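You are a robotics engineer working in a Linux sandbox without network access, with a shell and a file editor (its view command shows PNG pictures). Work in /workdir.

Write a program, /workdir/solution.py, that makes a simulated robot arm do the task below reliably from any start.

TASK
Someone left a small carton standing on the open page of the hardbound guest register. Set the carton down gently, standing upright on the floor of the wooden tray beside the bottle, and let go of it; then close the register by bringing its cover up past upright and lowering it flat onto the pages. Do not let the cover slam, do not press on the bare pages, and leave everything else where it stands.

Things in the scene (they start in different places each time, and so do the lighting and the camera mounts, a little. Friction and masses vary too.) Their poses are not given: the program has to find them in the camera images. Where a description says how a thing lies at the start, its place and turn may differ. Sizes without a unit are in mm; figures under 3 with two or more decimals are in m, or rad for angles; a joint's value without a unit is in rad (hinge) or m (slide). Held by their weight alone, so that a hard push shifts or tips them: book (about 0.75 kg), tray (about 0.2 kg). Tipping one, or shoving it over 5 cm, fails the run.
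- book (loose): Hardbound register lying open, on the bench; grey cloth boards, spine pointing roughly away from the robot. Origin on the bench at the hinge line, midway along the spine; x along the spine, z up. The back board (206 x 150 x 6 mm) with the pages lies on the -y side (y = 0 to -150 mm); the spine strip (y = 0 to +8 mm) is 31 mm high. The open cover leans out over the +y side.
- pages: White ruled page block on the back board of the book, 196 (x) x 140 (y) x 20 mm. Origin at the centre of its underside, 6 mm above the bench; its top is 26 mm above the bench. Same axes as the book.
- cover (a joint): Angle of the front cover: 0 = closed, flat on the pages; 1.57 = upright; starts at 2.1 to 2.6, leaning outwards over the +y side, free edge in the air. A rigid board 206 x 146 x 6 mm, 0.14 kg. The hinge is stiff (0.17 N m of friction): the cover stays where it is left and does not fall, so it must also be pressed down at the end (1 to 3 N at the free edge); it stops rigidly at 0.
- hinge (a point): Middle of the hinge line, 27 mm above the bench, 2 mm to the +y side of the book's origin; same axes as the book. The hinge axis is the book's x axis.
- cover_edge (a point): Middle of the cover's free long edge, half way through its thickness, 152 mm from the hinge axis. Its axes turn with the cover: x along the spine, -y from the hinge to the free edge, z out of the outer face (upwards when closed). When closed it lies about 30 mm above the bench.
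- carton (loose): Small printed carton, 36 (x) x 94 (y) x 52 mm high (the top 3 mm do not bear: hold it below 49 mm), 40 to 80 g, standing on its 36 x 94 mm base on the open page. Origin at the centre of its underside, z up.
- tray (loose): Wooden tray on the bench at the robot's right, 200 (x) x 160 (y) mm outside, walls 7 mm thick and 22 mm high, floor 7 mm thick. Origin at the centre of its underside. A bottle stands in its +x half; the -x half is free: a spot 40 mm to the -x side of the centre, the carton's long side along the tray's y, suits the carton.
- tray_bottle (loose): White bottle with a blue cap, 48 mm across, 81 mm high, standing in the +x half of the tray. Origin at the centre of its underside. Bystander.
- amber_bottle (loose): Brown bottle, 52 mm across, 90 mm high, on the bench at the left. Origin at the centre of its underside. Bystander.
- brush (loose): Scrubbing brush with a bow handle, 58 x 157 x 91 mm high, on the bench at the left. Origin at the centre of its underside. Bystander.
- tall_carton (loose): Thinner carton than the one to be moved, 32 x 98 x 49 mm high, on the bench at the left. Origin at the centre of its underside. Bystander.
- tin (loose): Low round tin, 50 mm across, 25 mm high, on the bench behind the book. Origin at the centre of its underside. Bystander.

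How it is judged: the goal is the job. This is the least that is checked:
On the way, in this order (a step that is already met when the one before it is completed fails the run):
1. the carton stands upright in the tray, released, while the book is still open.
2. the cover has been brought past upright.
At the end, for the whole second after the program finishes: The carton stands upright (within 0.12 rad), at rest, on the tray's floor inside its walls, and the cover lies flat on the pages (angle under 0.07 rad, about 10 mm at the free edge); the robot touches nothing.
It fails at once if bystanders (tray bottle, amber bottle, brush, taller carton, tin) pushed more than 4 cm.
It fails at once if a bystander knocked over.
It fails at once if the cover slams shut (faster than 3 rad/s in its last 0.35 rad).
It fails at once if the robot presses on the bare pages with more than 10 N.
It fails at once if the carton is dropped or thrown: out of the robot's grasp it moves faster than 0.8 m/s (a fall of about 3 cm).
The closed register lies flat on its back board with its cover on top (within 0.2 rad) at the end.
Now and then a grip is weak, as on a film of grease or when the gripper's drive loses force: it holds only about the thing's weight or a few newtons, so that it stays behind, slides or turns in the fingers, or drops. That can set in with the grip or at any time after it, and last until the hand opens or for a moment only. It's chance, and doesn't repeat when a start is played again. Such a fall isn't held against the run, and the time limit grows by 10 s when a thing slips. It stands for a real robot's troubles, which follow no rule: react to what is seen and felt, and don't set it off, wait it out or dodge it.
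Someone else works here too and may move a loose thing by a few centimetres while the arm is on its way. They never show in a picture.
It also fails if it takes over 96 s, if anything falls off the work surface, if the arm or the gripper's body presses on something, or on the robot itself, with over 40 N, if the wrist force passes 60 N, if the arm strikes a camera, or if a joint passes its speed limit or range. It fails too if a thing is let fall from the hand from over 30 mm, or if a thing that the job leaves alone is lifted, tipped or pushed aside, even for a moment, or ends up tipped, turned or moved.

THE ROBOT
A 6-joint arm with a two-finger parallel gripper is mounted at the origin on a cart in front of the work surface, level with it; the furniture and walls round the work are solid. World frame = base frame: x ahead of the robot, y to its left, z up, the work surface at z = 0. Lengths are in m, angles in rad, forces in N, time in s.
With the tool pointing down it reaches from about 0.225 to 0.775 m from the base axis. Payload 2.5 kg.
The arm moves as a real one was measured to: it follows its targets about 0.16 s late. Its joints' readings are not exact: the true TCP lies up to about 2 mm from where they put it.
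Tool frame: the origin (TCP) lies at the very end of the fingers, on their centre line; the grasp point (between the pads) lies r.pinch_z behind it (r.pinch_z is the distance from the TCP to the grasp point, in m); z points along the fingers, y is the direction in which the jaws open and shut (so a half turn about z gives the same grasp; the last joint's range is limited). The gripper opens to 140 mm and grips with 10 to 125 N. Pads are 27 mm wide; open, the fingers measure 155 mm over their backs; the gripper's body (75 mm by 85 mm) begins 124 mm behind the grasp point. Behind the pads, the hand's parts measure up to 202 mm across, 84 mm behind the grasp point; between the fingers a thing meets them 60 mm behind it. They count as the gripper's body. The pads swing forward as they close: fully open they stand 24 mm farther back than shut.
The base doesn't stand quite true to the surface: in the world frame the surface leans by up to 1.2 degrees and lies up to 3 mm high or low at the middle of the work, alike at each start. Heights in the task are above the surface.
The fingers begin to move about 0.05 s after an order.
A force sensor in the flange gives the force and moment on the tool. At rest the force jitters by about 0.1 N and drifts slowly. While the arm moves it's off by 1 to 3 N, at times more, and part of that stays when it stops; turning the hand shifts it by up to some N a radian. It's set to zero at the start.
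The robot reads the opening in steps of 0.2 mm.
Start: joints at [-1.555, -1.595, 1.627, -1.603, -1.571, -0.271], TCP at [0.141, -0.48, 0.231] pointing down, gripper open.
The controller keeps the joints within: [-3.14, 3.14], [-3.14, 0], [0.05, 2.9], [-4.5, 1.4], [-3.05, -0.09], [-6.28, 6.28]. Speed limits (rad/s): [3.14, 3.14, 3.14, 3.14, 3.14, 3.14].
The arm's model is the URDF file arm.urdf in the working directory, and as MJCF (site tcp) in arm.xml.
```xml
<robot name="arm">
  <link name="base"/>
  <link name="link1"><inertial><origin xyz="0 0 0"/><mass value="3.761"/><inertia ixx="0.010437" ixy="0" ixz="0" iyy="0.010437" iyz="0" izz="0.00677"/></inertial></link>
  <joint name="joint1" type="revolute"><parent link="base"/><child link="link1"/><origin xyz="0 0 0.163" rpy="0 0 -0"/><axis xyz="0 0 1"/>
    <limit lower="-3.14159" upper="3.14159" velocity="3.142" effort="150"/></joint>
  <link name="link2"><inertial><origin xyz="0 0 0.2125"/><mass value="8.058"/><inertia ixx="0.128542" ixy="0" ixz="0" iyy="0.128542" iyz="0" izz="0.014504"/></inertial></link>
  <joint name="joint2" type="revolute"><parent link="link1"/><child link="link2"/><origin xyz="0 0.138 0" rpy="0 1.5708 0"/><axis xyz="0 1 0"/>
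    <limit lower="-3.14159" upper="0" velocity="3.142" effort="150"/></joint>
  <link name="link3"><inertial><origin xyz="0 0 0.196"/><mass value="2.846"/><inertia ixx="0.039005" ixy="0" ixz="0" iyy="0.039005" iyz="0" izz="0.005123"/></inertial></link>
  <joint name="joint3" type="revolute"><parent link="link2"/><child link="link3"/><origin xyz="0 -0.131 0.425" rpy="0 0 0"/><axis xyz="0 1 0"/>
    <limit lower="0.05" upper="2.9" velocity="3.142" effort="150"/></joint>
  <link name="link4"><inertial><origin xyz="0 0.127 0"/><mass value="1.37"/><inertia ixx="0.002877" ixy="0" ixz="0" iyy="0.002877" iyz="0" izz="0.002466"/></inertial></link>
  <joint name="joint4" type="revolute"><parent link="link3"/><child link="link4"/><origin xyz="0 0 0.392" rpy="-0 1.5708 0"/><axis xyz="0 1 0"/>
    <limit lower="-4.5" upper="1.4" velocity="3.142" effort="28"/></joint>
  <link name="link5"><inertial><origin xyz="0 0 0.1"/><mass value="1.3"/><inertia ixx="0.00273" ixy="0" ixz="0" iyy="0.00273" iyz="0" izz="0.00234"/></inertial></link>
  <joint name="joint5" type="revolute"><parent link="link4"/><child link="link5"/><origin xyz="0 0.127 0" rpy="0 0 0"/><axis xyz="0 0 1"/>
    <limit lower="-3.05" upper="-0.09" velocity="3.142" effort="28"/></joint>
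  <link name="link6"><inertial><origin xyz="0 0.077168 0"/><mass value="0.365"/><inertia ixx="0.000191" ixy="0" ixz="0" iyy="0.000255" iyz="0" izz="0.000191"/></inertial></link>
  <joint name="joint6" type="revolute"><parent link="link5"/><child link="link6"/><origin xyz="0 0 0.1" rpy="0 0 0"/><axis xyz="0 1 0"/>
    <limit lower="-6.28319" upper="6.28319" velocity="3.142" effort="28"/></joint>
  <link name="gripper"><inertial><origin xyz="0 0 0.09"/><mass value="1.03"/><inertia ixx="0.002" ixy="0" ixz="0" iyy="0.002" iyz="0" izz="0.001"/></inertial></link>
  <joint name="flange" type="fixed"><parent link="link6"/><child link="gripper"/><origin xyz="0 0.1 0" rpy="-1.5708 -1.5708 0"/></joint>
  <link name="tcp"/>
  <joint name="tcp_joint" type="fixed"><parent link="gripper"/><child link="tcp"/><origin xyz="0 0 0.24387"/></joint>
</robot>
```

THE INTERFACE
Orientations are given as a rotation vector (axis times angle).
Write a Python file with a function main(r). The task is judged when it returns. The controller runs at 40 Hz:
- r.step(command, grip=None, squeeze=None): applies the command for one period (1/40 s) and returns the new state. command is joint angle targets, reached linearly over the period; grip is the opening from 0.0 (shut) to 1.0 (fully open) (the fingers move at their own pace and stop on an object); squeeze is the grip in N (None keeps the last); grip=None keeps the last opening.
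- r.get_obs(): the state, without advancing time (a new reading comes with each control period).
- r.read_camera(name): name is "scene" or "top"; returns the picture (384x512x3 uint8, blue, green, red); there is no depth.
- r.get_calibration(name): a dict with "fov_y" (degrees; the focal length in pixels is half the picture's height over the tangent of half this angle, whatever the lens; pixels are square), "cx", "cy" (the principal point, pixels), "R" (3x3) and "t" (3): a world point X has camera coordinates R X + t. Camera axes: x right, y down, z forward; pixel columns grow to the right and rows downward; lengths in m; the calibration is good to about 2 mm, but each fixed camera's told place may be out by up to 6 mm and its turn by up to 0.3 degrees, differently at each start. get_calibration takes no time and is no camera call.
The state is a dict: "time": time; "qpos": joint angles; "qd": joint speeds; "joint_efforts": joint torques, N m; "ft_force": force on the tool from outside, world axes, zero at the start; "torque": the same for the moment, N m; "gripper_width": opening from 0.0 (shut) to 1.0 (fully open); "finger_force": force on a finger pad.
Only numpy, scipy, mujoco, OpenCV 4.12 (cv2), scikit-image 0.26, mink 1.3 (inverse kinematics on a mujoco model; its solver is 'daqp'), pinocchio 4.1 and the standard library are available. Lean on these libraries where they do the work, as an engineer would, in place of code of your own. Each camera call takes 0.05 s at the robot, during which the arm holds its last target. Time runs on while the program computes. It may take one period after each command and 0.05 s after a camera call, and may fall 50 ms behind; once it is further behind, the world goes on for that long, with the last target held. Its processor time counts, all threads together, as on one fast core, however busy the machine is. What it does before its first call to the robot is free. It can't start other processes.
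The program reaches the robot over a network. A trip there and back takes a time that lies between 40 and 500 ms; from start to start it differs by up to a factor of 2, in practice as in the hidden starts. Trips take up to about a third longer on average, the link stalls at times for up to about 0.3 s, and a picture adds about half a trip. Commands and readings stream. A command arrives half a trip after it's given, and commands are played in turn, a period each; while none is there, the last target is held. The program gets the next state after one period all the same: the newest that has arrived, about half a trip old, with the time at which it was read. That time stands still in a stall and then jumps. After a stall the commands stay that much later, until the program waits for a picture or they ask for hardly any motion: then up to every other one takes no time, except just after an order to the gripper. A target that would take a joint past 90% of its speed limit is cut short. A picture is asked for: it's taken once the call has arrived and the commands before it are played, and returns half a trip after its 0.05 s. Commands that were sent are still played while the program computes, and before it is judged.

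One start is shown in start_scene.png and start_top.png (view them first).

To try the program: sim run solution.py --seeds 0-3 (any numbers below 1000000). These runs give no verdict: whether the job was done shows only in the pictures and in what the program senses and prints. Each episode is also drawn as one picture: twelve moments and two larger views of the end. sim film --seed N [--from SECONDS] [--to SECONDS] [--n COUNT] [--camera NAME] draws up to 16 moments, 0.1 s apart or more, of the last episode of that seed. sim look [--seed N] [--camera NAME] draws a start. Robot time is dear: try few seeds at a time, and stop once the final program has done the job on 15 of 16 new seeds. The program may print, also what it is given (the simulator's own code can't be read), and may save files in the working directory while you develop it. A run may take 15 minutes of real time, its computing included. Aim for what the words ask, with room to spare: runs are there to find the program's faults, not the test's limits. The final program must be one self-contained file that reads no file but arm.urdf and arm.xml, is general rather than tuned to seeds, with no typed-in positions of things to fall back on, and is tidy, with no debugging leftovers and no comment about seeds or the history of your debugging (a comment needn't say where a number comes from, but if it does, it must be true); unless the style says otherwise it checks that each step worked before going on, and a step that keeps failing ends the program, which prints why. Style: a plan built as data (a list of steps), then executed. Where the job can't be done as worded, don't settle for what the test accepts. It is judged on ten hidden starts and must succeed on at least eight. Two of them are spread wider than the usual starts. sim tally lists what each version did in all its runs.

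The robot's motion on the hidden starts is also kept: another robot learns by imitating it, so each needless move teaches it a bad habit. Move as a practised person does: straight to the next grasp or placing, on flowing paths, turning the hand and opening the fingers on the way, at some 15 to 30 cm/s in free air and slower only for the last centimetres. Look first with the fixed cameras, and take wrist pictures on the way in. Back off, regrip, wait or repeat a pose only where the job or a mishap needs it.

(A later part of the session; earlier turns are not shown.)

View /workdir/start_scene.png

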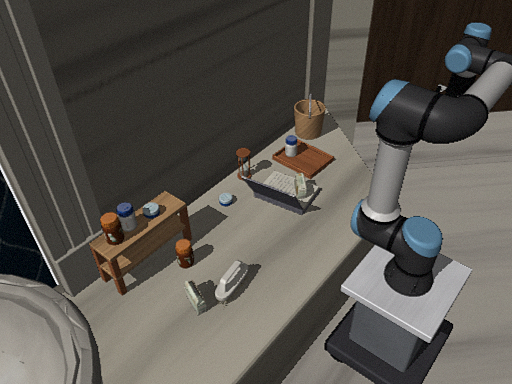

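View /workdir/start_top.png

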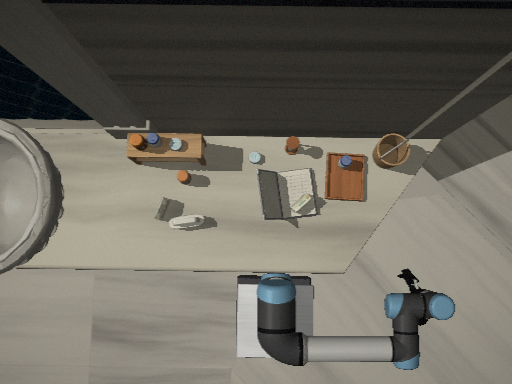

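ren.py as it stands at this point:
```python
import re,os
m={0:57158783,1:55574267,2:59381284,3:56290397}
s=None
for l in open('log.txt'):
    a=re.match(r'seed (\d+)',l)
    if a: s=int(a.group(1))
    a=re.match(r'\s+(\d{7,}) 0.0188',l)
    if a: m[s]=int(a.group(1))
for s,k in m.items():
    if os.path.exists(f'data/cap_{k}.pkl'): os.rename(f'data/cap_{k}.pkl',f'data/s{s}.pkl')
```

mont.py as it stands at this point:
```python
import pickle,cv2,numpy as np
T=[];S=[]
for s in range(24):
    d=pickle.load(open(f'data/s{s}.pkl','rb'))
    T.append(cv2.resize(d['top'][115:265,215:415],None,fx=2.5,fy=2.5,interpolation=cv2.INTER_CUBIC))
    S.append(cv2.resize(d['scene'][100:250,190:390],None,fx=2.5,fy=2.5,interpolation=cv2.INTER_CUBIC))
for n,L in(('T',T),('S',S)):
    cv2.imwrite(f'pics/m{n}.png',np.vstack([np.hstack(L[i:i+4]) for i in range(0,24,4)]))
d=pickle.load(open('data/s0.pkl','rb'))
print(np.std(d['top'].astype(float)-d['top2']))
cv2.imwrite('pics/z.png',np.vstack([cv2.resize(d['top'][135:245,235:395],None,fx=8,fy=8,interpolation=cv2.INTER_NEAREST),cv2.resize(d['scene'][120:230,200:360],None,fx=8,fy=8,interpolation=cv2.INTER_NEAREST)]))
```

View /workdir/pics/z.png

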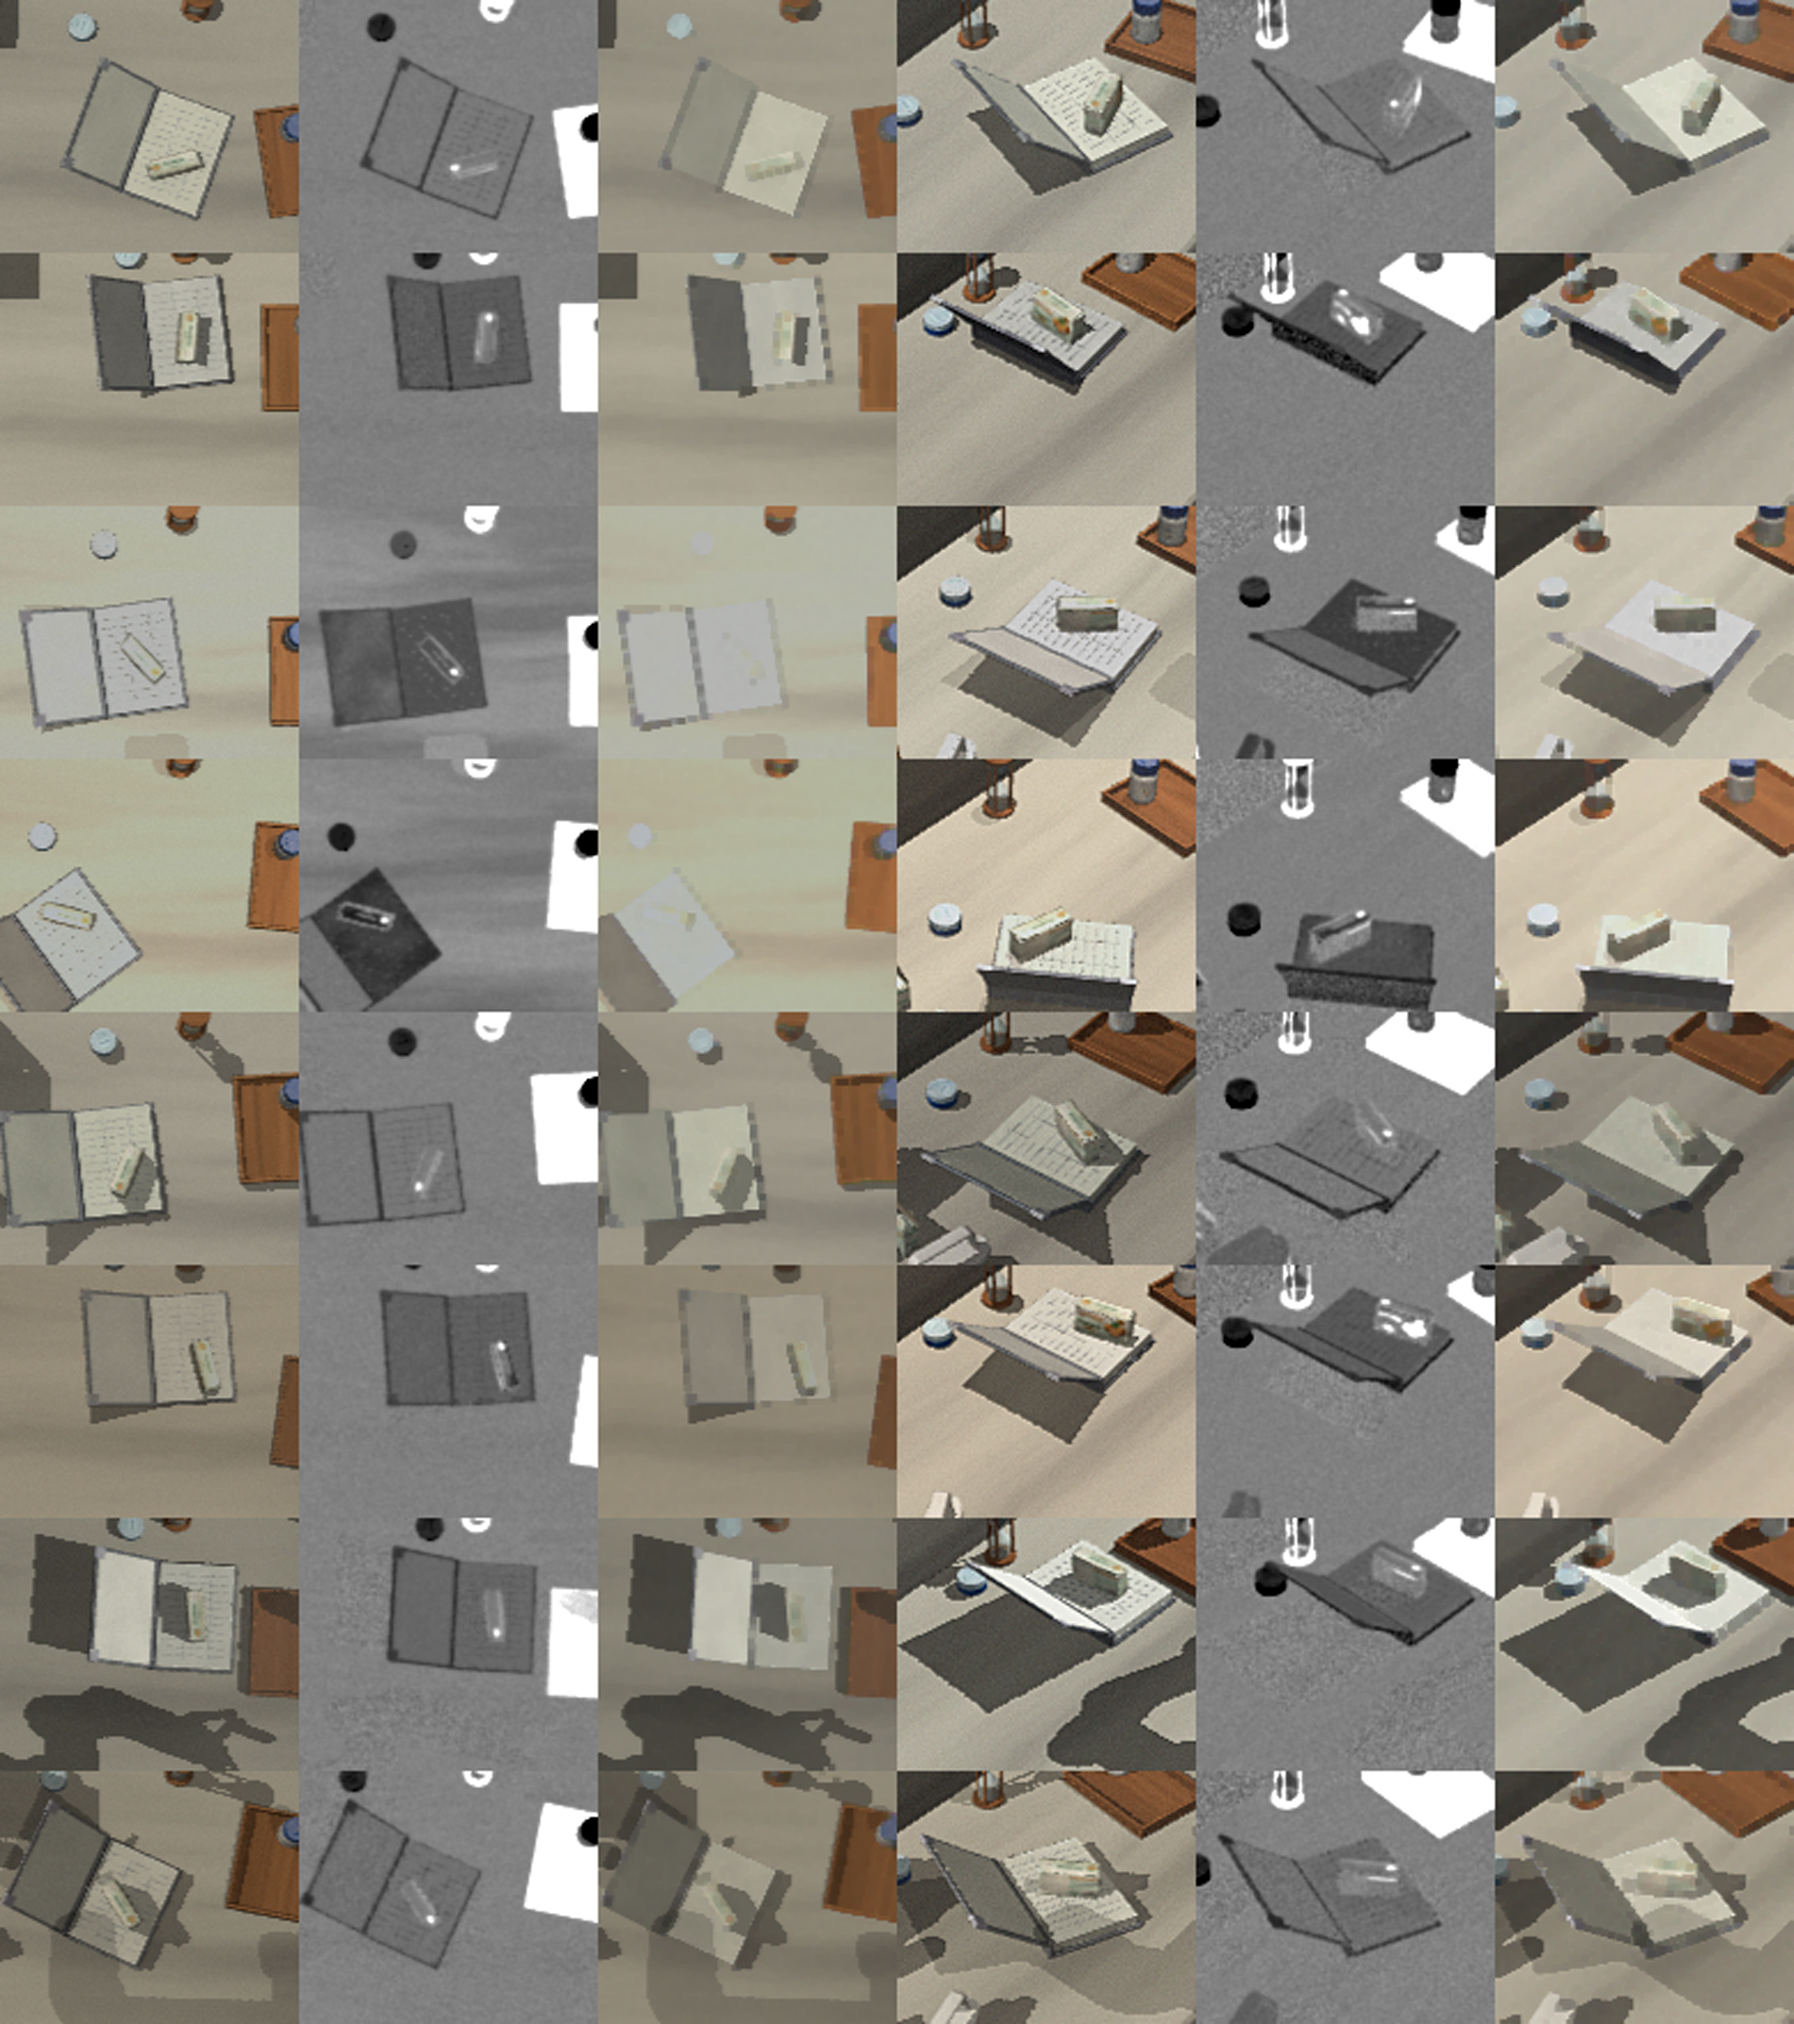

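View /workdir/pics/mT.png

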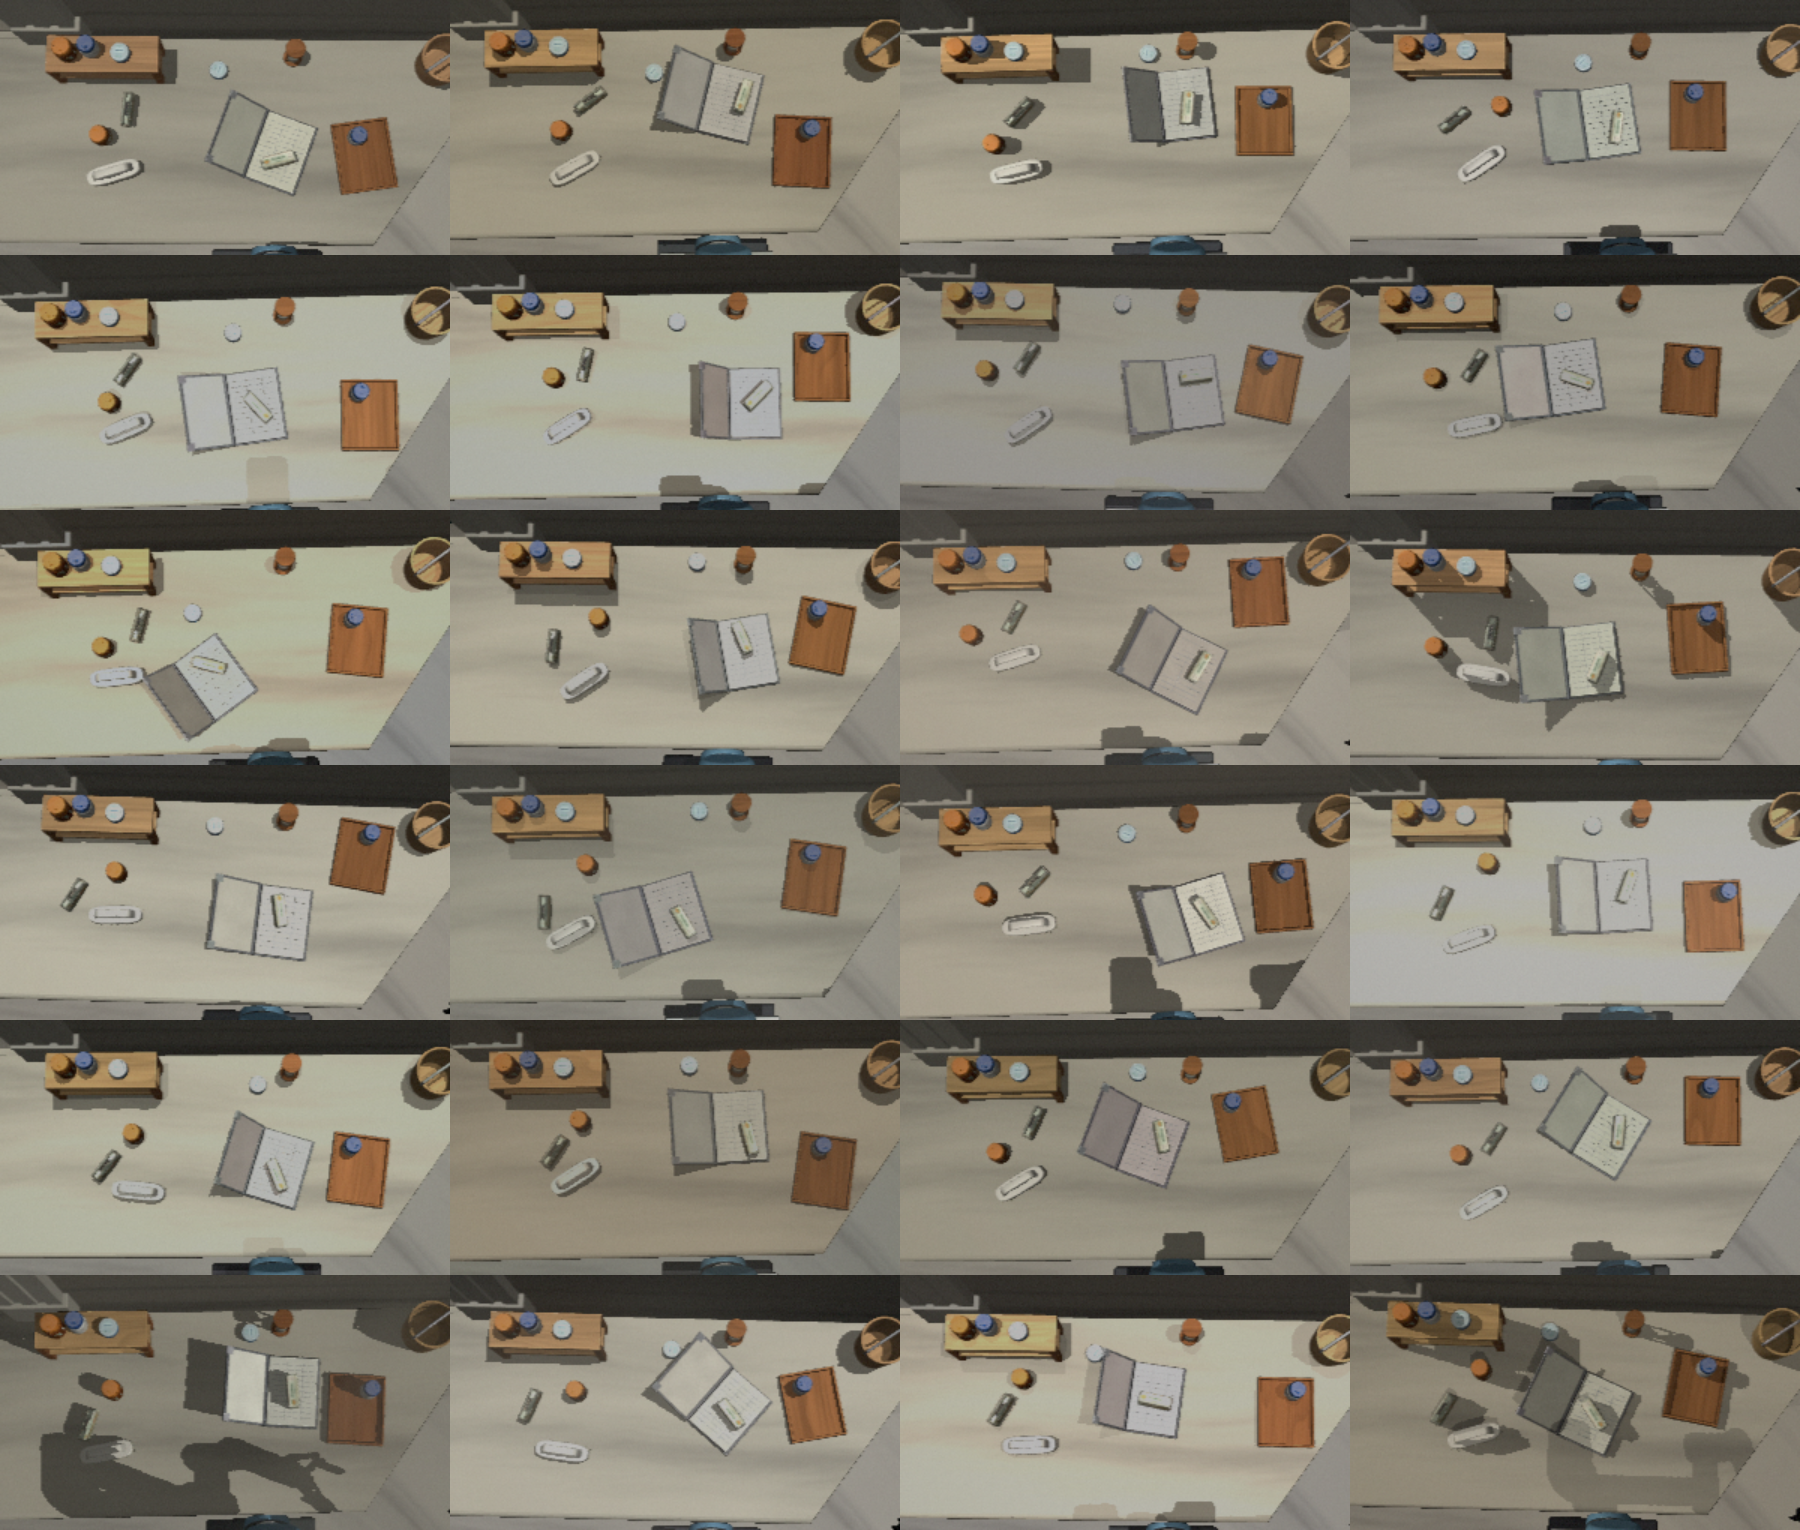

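```bash
cd /workdir; cat > vis.py <<'E'
import itertools

import cv2
import numpy as np

cv2.setNumThreads(1)

# ---------------------------------------------------------------- the things
PAGE_TOP = 0.026
HINGE = np.array([0.0, 0.002, 0.027])      # in the book's frame
COVER_REACH = 0.152                        # hinge axis to free edge
CARTON = np.array([0.036, 0.094, 0.052])
CARTON_SEEN = np.array([0.030, 0.089, 0.050])   # the box its printed edges outline
CARTON_DOT = np.array([0.0, 0.031, 0.025])      # orange dot on its top, from its centre
TRAY = np.array([0.200, 0.160, 0.022])
TRAY_FLOOR = 0.007
BOTTLE_TOP = TRAY_FLOOR + 0.081
SURFACE = np.array([0.0, 0.0, 0.0])


def bench_z(x, y):
    return SURFACE[0] + SURFACE[1] * x + SURFACE[2] * y


def rot_z(angle):
    c, s = np.cos(angle), np.sin(angle)
    o = np.zeros_like(c)
    return np.stack([c, -s, o, s, c, o, o, o, o + 1], -1).reshape(np.shape(angle) + (3, 3))


def to_world(poses, points):
    """Points (M, 3) or (N, M, 3) of a thing on the bench at poses (N, [x, y, yaw])."""
    x, y = poses[:, 0], poses[:, 1]
    return points @ rot_z(-poses[:, 2]) + np.stack([x, y, bench_z(x, y)], -1)[:, None]


def grid(*axes):
    return np.stack(np.meshgrid(*axes, indexing="ij"), -1).reshape(-1, len(axes))


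def span(centre, half, step):
    n = int(round(half / step))
    return centre + step * np.arange(-n, n + 1)


def climb(score, start, steps, halvings=3):
    """Pattern search for the maximum of a score that rates many poses at once."""
    moves = grid(*[[0, -s, s] if s else [0] for s in steps])
    best = np.array(start, float)
    for _ in range(40):
        values = score(best + moves)
        i = int(np.argmax(values))
        best += moves[i]
        if i == 0:
            if halvings == 0:
                break
            moves, halvings = moves / 2, halvings - 1
    return best, float(values[i])


def search(score, poses, steps, tries=4):
    """Rate all the poses, then refine the best few that differ from each other."""
    values = np.concatenate([score(poses[i:i + 1000]) for i in range(0, len(poses), 1000)])
    results = []
    for _ in range(tries):
        start = poses[np.argmax(values)]
        results.append(climb(score, start, np.divide(steps, 2)))
        values[np.all(np.abs(poses - start) <= np.multiply(steps, 1.5), 1)] = -np.inf
    return max(results, key=lambda result: result[1])


def blur(image, sigma):
    return cv2.GaussianBlur(image, (0, 0), sigma)


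class View:
    """A picture, its calibration and the feature maps that models are matched to."""

    def __init__(self, image, calibration, shift=np.zeros(3), arm=()):
        self.image = image
        self.R = np.array(calibration["R"])
        self.t = np.array(calibration["t"]) - self.R @ shift
        self.eye = -self.R.T @ self.t
        self.focal = image.shape[0] / 2 / np.tan(np.radians(calibration["fov_y"]) / 2)
        self.centre = np.array([calibration["cx"], calibration["cy"]])
        self.clear = np.ones(image.shape[:2], np.float32)      # 0 where the arm hides the scene
        for a, b, radius in arm:
            depth = min((self.R @ p + self.t)[2] for p in (a, b))
            ends = np.rint(self.project(np.array([a, b]))).astype(int).tolist()
            cv2.line(self.clear, *ends, 0, int(2 * radius * self.focal / depth) + 1)
        log = np.log(blur(image.astype(np.float32), 0.7) + 12)
        blue, green, red = cv2.split(log)
        self.light = (blue + green + red) / 3
        self.yellow = (green + red) / 2 - blue                 # colour ratios ignore shadows
        self.warm = red - blue
        self.red = red - green
        self.edges = self.edge_map() * self.clear[..., None]
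        self.lines = self.line_map() * self.clear[..., None]
        spots = cv2.morphologyEx(self.warm, cv2.MORPH_TOPHAT, np.ones((7, 7)))
        spots = blur(spots, 0.8) - blur(spots, 2.5)
        self.spots = spots / (np.abs(spots) + 0.08) * self.clear

    def edge_map(self):
        """Saturated edge strength, times cosine and sine of twice the normal's angle."""
        xx = yy = xy = 0
        for channel in (self.light, 2.5 * self.yellow):
            dx, dy = (cv2.Sobel(channel, -1, *d, scale=1 / 8) for d in ((1, 0), (0, 1)))
            xx, yy, xy = xx + dx * dx, yy + dy * dy, xy + dx * dy
        size = np.sqrt(xx + yy) + 1e-6
        return cv2.merge([xx - yy, 2 * xy]) / (size * (size + 0.08))[..., None]

    def line_map(self):
        """The same for thin dark, bluish lines: the rims of the book's cloth boards."""
        channel = self.light + 2.5 * np.minimum(self.yellow, np.median(self.yellow[::4, ::4]) + 0.1)
        xx, yy, xy = (cv2.Sobel(channel, -1, *d, scale=1 / 4) for d in ((2, 0), (0, 2), (1, 1)))
        depth = cv2.morphologyEx(channel, cv2.MORPH_BLACKHAT, np.ones((5, 5)))
        gain = depth / (depth + 0.25) * (xx + yy > 0) / (np.hypot(xx - yy, 2 * xy) + 0.02)
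        return blur(cv2.merge([xx - yy, 2 * xy]) * gain[..., None], 0.7)

    def project(self, points):
        p = (points.reshape(-1, 3) @ self.R.T + self.t).reshape(points.shape)
        return (p[..., :2] / p[..., 2:] * self.focal + self.centre).astype(np.float32)

    def locate(self, pixels, height):
        """The points seen at these pixels, at a height above the bench."""
        rays = np.c_[(np.reshape(pixels, (-1, 2)) - self.centre) / self.focal,
                     np.ones(np.size(pixels) // 2)] @ self.R
        up = np.array([-SURFACE[1], -SURFACE[2], 1])
        return self.eye + rays * ((SURFACE[0] + height - self.eye @ up) / (rays @ up))[:, None]

    @staticmethod
    def sample(image, pixels):
        flat = np.ascontiguousarray(pixels).reshape(len(pixels), -1, 2)
        values = cv2.remap(image, flat, None, cv2.INTER_LINEAR)
        return values.reshape(pixels.shape[:-1] + image.shape[2:])

    def support(self, features, a, b, count):
        """Feature strength summed along the pixel segments a-b, each (N, S, 2)."""
        d = b - a
        along = (np.arange(count, dtype=np.float32) + 0.5) / count
        f = sum(self.sample(features, a + d * u) for u in along) / count
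        dx, dy = d[..., 0], d[..., 1]
        return (f[..., 0] * (dy * dy - dx * dx) - f[..., 1] * 2 * dx * dy) / (np.hypot(dx, dy) + 1e-3)


# ---------------------------------------------------------------- the book: x, y, yaw, cover angle
def book_segments(poses):
    """End points of the hinge line, the cover's three rims and the back board's three."""
    n, angle = len(poses), poses[:, 3]
    out = np.stack([np.zeros(n), -np.cos(angle), np.sin(angle)], -1)
    edge = HINGE + (COVER_REACH - 0.002) * out
    half = np.array([0.1005, 0, 0])
    near, far = np.array([0, -0.004, 0.005]), np.array([0, -0.1475, 0.005])
    corners = [np.broadcast_to(p + s * half, (n, 3)) for p in (HINGE, edge, near, far) for s in (-1, 1)]
    return to_world(poses, np.stack(corners, 1)), [0, 2, 0, 1, 4, 5, 6], [1, 3, 2, 3, 6, 7, 7]


def book_score(views, poses, count=24):
    corners, first, second = book_segments(poses)
    total = 0
    for name, view in views.items():
        p = view.project(corners)
        seen = 7 if name == "top" else 5      # from the side, the pages hide the two far rims
        total = total + view.support(view.lines, p[:, first[:seen]], p[:, second[:seen]], count).sum(1)
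    return total


def find_book(top):
    """Search all of the bench within reach for the outline of the open book."""
    cell, n = 0.004, 130
    plane = grid(span(0, n * cell, cell), span(0, n * cell, cell), [PAGE_TOP])[[0, 2 * n, -1, -1 - 2 * n]]
    square = np.float32([[0, 0], [2 * n, 0], [2 * n, 2 * n], [0, 2 * n]])
    lines = blur(top.lines, 0.8)
    candidates = []
    for yaw in span(0, 1.3, 0.05):
        frame = np.array([[0.5, 0.0, yaw]])
        p = top.project(to_world(frame, plane))[0]
        dx, dy = (p[3] - p[0]) / np.linalg.norm(p[3] - p[0])
        aligned = cv2.warpPerspective(lines @ np.float32([dy * dy - dx * dx, -2 * dx * dy]),
                                      cv2.getPerspectiveTransform(p, square), (2 * n + 1,) * 2)
        long, short = cv2.blur(aligned, (1, 49)), -cv2.blur(aligned, (35, 1))
        fit = (1.5 * long + np.roll(long, 37, 1) + np.roll(short, (25, 19), (0, 1))
               + np.roll(short, (-25, 19), (0, 1)) + np.roll(cv2.dilate(long, np.ones((1, 27))), -24, 1))
        for _ in range(2):
            i, j = np.unravel_index(np.argmax(fit), fit.shape)
            x, y, _ = to_world(frame, np.array([[(i - n) * cell, (j - n) * cell - HINGE[1], 0]]))[0, 0]
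            candidates.append((fit[i, j], x, y, yaw))
            fit[max(i - 8, 0):i + 9, max(j - 8, 0):j + 9] = 0
    poses = np.vstack([grid(span(x, cell, cell), span(y, cell, cell), [yaw], span(2.3, 0.52, 0.04))
                       for _, x, y, yaw in sorted(candidates)[-8:]])
    return search(lambda p: book_score({"top": top}, p), poses, [cell, cell, 0.05, 0.04])


# ---------------------------------------------------------------- the tray: x, y, yaw
def box_corners(size):
    return grid(*[[-0.5, 0.5]] * 3) * size


def wood_map(view):
    return np.clip((view.red - 0.2) / 0.1, -1, 1) * view.clear


def fit_tray(views, guess):
    """Match the tray's silhouette to the wood-coloured pixels."""
    corners = box_corners(TRAY) + [0, 0, TRAY[2] / 2]
    along = np.linspace(0.05, 0.95, 20, dtype=np.float32)[:, None]
    outlines = [(view, wood_map(view), cv2.convexHull(view.project(to_world(guess[None], corners))[0],
                                                      returnPoints=False).ravel()) for view in views.values()]

    def score(poses, offsets):
        total = 0
        for view, wood, hull in outlines:
            a = view.project(to_world(poses, corners[hull]))
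            d = np.roll(a, -1, 1) - a
            length = np.linalg.norm(d, axis=-1)
            inward = (d[..., ::-1] * np.float32([-1, 1]) / length[..., None])[:, :, None]
            p = a[:, :, None] + d[:, :, None] * along
            for k in offsets:
                inner, outer = view.sample(wood, p + k * inward), view.sample(wood, p - k * inward)
                step = np.maximum(inner - outer - 1, 0)
                total = total + (step.mean(2) * length).sum(1) / len(offsets)
        return total

    rough, _ = climb(lambda p: score(p, (2, 5, 9, 14)), guess, [0.012, 0.012, 0.1], 2)
    return climb(lambda p: score(p, (1, 2)), rough, [0.002, 0.002, 0.02])


def find_tray(top):
    """The wood-coloured patch of the tray's size."""
    mask = cv2.morphologyEx((wood_map(top) > 0).astype(np.uint8), cv2.MORPH_OPEN, np.ones((3, 3)))
    fits = []
    for contour in cv2.findContours(mask, cv2.RETR_EXTERNAL, cv2.CHAIN_APPROX_NONE)[0]:
        outline = top.locate(contour, TRAY[2])[:, :2].astype(np.float32)
        (x, y), (w, h), angle = cv2.minAreaRect(outline)
        if 0.5 < cv2.contourArea(outline) / (TRAY[0] * TRAY[1]) < 2.5 and np.hypot(x, y) < 1 and y < 0.1:
            yaw = (np.radians(angle) + np.pi / 4) % (np.pi / 2) - np.pi / 4
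            fits += [fit_tray({"top": top}, np.array([x, y, a])) for a in (yaw, 0.0)]
    return max(fits, key=lambda fit: fit[1])


# ---------------------------------------------------------------- the carton: x, y, yaw
BOX_SIGNS = grid(*[[-1, 1]] * 3)
BOX_EDGES = np.array([(i, j) for i, j in itertools.combinations(range(8), 2) if i ^ j in (1, 2, 4)])
BOX_NORMALS = np.vstack([np.eye(3), -np.eye(3)])
EDGE_FACES = (BOX_NORMALS @ BOX_SIGNS[BOX_EDGES].sum(1).T == 2).astype(np.float32)


def carton_score(views, poses, floor, lie=np.eye(3)):
    """How well a carton resting at this height, on the face that `lie` turns down, fits."""
    size = np.abs(lie @ CARTON_SEEN)
    middle = np.array([0, 0, floor + size[2] / 2])
    points = to_world(poses, np.vstack([box_corners(size), lie @ CARTON_DOT]) + middle)
    lid = int(np.argmax(BOX_NORMALS @ lie[:, 2]))
    total = 0
    for view in views.values():
        p = view.project(points)
        sight = view.eye - points[:, :1]
        facing = (sight @ rot_z(poses[:, 2]))[:, 0] @ BOX_NORMALS.T / np.linalg.norm(sight, axis=2)
        shown = np.clip(facing / 0.25, 0, 1)
        support = view.support(view.edges, p[:, BOX_EDGES[:, 0]], p[:, BOX_EDGES[:, 1]], 7)
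        total = (total + (support * np.minimum(shown @ EDGE_FACES, 1)).sum(1)
                 + 20 * shown[:, lid] * view.sample(view.spots, p[:, 8:])[:, 0])
    return total


def find_carton(views, book):
    spots = to_world(book[None], grid(span(0, 0.084, 0.006), span(-0.075, 0.06, 0.006), [0]))[0]
    poses = np.vstack([np.c_[spots[:, :2], np.full(len(spots), a)] for a in np.arange(0, 2 * np.pi, np.pi / 18)])
    return search(lambda p: carton_score(views, p, PAGE_TOP), poses, [0.006, 0.006, 0.17],8)
E
cat > tv.py <<'E'
import pickle,time,sys
from vis import *
np.set_printoptions(precision=3,suppress=True,linewidth=200)
tiles=[];res=[]
for s in range(24):
    d=pickle.load(open(f'data/s{s}.pkl','rb'))
    t0=time.time();V={n:View(d[n],d[n+'_cal']) for n in('top','scene')};t1=time.time()
    b,sb=find_book(V['top']);t2=time.time()
    t,st=find_tray(V['top']);ts,sts=fit_tray({'scene':V['scene']},t);t3=time.time()
    bs,sbs=search(lambda p:book_score({'scene':V['scene']},p),grid(span(b[0],.021,.003),span(b[1],.021,.003),[b[2]],[b[3]]),[.003,.003,0,0])
    c,sc=find_carton({'top':V['top']},b);cs,scs=find_carton({'scene':V['scene']},bs);t4=time.time()
    print(s,b,'%d %d'%(sb,sbs),t,'%d %d'%(st,sts),'| dB',((bs-b)[:2]*1e3).round(),'dT',((ts-t)*1e3).round(),'dC',((cs-c)*1e3).round(),'%d %d'%(sc,scs))
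    res.append((b,bs,t,ts,c,cs))
    for n,bb,cc in(('top',b,c),('scene',bs,cs)):
        v=V[n];P,f,g=book_segments(bb[None]);p=v.project(P)[0];o=(p.mean(0)-[45,38]).astype(int);K=3.3
        im=cv2.resize(d[n][o[1]:o[1]+76,o[0]:o[0]+90],None,fx=K,fy=K,interpolation=cv2.INTER_CUBIC)
        F=lambda q:tuple(((q-o+.5)*K).astype(int).tolist())
        for i,j in zip(f,g):cv2.line(im,F(p[i]),F(p[j]),(0,255,0),1)
        p=v.project(to_world(cc[None],box_corners(CARTON_SEEN)+[0,0,.051]))[0]
        for i,j in BOX_EDGES:cv2.line(im,F(p[i]),F(p[j]),(0,0,255),1)
        tiles.append(im)
print(t1-t0,t2-t1,t3-t2,t4-t3);pickle.dump(res,open('data/res.pkl','wb'))
cv2.imwrite('pics/z.png',np.vstack([np.hstack(tiles[i:i+6]) for i in range(0,48,6)]))
E
OMP_NUM_THREADS=1 python3 tv.py
```

View /workdir/pics/z.png

```text
0 [ 0.486  0.045 -0.35   2.362] 96 56 [ 0.452 -0.26   0.14 ] 151 100 | dB [-14.   6.] dT [-11.   4.  -3.] dC [ -19.    1. 6248.] 36 61
1 [ 0.582  0.032 -0.253  2.368] 92 50 [ 0.423 -0.238 -0.067] 154 135 | dB [5. 2.] dT [ 7. -2.  3.] dC [ 1.  4. 23.] 44 62
2 [0.575 0.019 0.084 2.215] 71 45 [ 0.527 -0.275 -0.028] 140 117 | dB [-11.  16.] dT [-11.  17.   5.] dC [-15.  17.  15.] 44 60
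3 [0.518 0.094 0.134 2.453] 94 41 [ 0.541 -0.235 -0.025] 129 115 | dB [ 6. 16.] dT [8. 7. 5.] dC [  3.   9. -79.] 34 74
4 [0.457 0.101 0.116 2.5  ] 89 44 [ 0.43  -0.293 -0.033] 135 102 | dB [ 7. 11.] dT [13. -5. 38.] dC [ 10.   5. 109.] 40 69
5 [ 0.076  0.056 -0.016  2.312] 67 11 [ 0.559 -0.307 -0.037] 122 110 | dB [-15.  15.] dT [14.  0. 20.] dC [100.  -4.  85.] 30 46
6 [ 0.474 -0.014  0.153  2.442] 83 47 [ 0.516 -0.307 -0.195] 78 98 | dB [6. 9.] dT [6. 6. 8.] dC [   0.    2. 6242.] 36 61
7 [0.518 0.176 0.134 2.465] 100 39 [ 0.516 -0.231 -0.09 ] 138 57 | dB [-14.  13.] dT [-12.   0.   7.] dC [-17.  10. -26.] 44 74
8 [0.371 0.202 0.606 2.132] 70 15 [ 0.506 -0.268 -0.13 ] 142 104 | dB [ 0. 13.] dT [15. -8. 13.] dC [11.  2. 76.] 41 71
9 [0.471 0.002 0.175 2.12 ] 69 29 [ 0.535 -0.286 -0.2  ] 130 108 | dB [-12.  20.] dT [-10.   7.  -3.] dC [-17.   8.  23.] 41 64
10 [ 0.449 -0.01  -0.484  2.32 ] 93 59 [ 0.637 -0.287  0.03 ] 136 112 | dB [-1.  0.] dT [ 0. -2. 10.] dC [ -1.   0. -21.] 36 62
11 [0.458 0.147 0.122 2.545] 91 50 [ 0.533 -0.224  0.067] 141 130 | dB [3. 7.] dT [7. 3. 8.] dC [  5.  -1. -65.] 34 52
12 [ 0.447  0.023 -0.097  2.55 ] 100 63 [ 0.639 -0.279 -0.159] 124 74 | dB [-1. -7.] dT [  4. -12. -25.] dC [ -3.  -5. -35.] 38 73
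13 [0.431 0.199 0.278 2.515] 95 48 [ 0.545 -0.265 -0.167] 102 120 | dB [-11.   9.] dT [-7. -6. 10.] dC [ -9.  -3. -12.] 36 77
14 [ 0.45  -0.037  0.266  2.345] 93 36 [ 0.514 -0.315  0.067] 143 48 | dB [3. 8.] dT [ 6.  6. 15.] dC [ 5.  6. -6.] 48 65
15 [0.503 0.068 0.059 2.33 ] 79 60 [ 0.447 -0.259  0.02 ] 103 117 | dB [-5. 11.] dT [-5.  0. -2.] dC [ -6.   2. -32.] 31 71
16 [ 0.47   0.035 -0.288  2.127] 77 65 [ 0.444 -0.262 -0.14 ] 144 123 | dB [ 2. 28.] dT [ 2. 20. 20.] dC [-5. 21. 64.] 41 80
17 [0.552 0.016 0.053 2.447] 89 48 [ 0.427 -0.293 -0.168] 107 122 | dB [12. 11.] dT [15. -1. 17.] dC [11.  2. 53.] 37 67
18 [ 0.551  0.128 -0.356  2.31 ] 92 40 [ 0.586 -0.206  0.165] 125 101 | dB [-6.  0.] dT [-3. -4.  0.] dC [ -7.  -3. -52.] 38 70
19 [ 0.596  0.083 -0.553  2.24 ] 97 49 [ 0.628 -0.273 -0.043] 132 118 | dB [-10.   0.] dT [-6. -6. 15.] dC [-12.   1.  15.] 40 65
20 [ 0.548 -0.024 -0.075  2.49 ] 75 52 [ 0.488 -0.281 -0.068] 52 131 | dB [1. 0.] dT [2. 2. 3.] dC [ 7.  1. 15.] 44 66
21 [ 0.57   0.015 -0.691  2.578] 94 57 [ 0.546 -0.281  0.198] 144 117 | dB [-4. -6.] dT [-0. -8.  5.] dC [ 1. -3. 74.] 43 68
22 [ 0.556  0.109 -0.125  2.122] 78 51 [ 0.513 -0.341 -0.015] 152 66 | dB [-14.  15.] dT [-9. 13. 25.] dC [ -19.    9. 6206.] 42 72
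23 [ 0.512  0.104 -0.413  2.422] 87 53 [ 0.563 -0.251 -0.178] 141 117 | dB [-8. 10.] dT [-4.  7. 12.] dC [ -7.   3. -32.] 35 55
0.03667020797729492 0.1485438346862793 0.02509021759033203 0.2245478630065918
```

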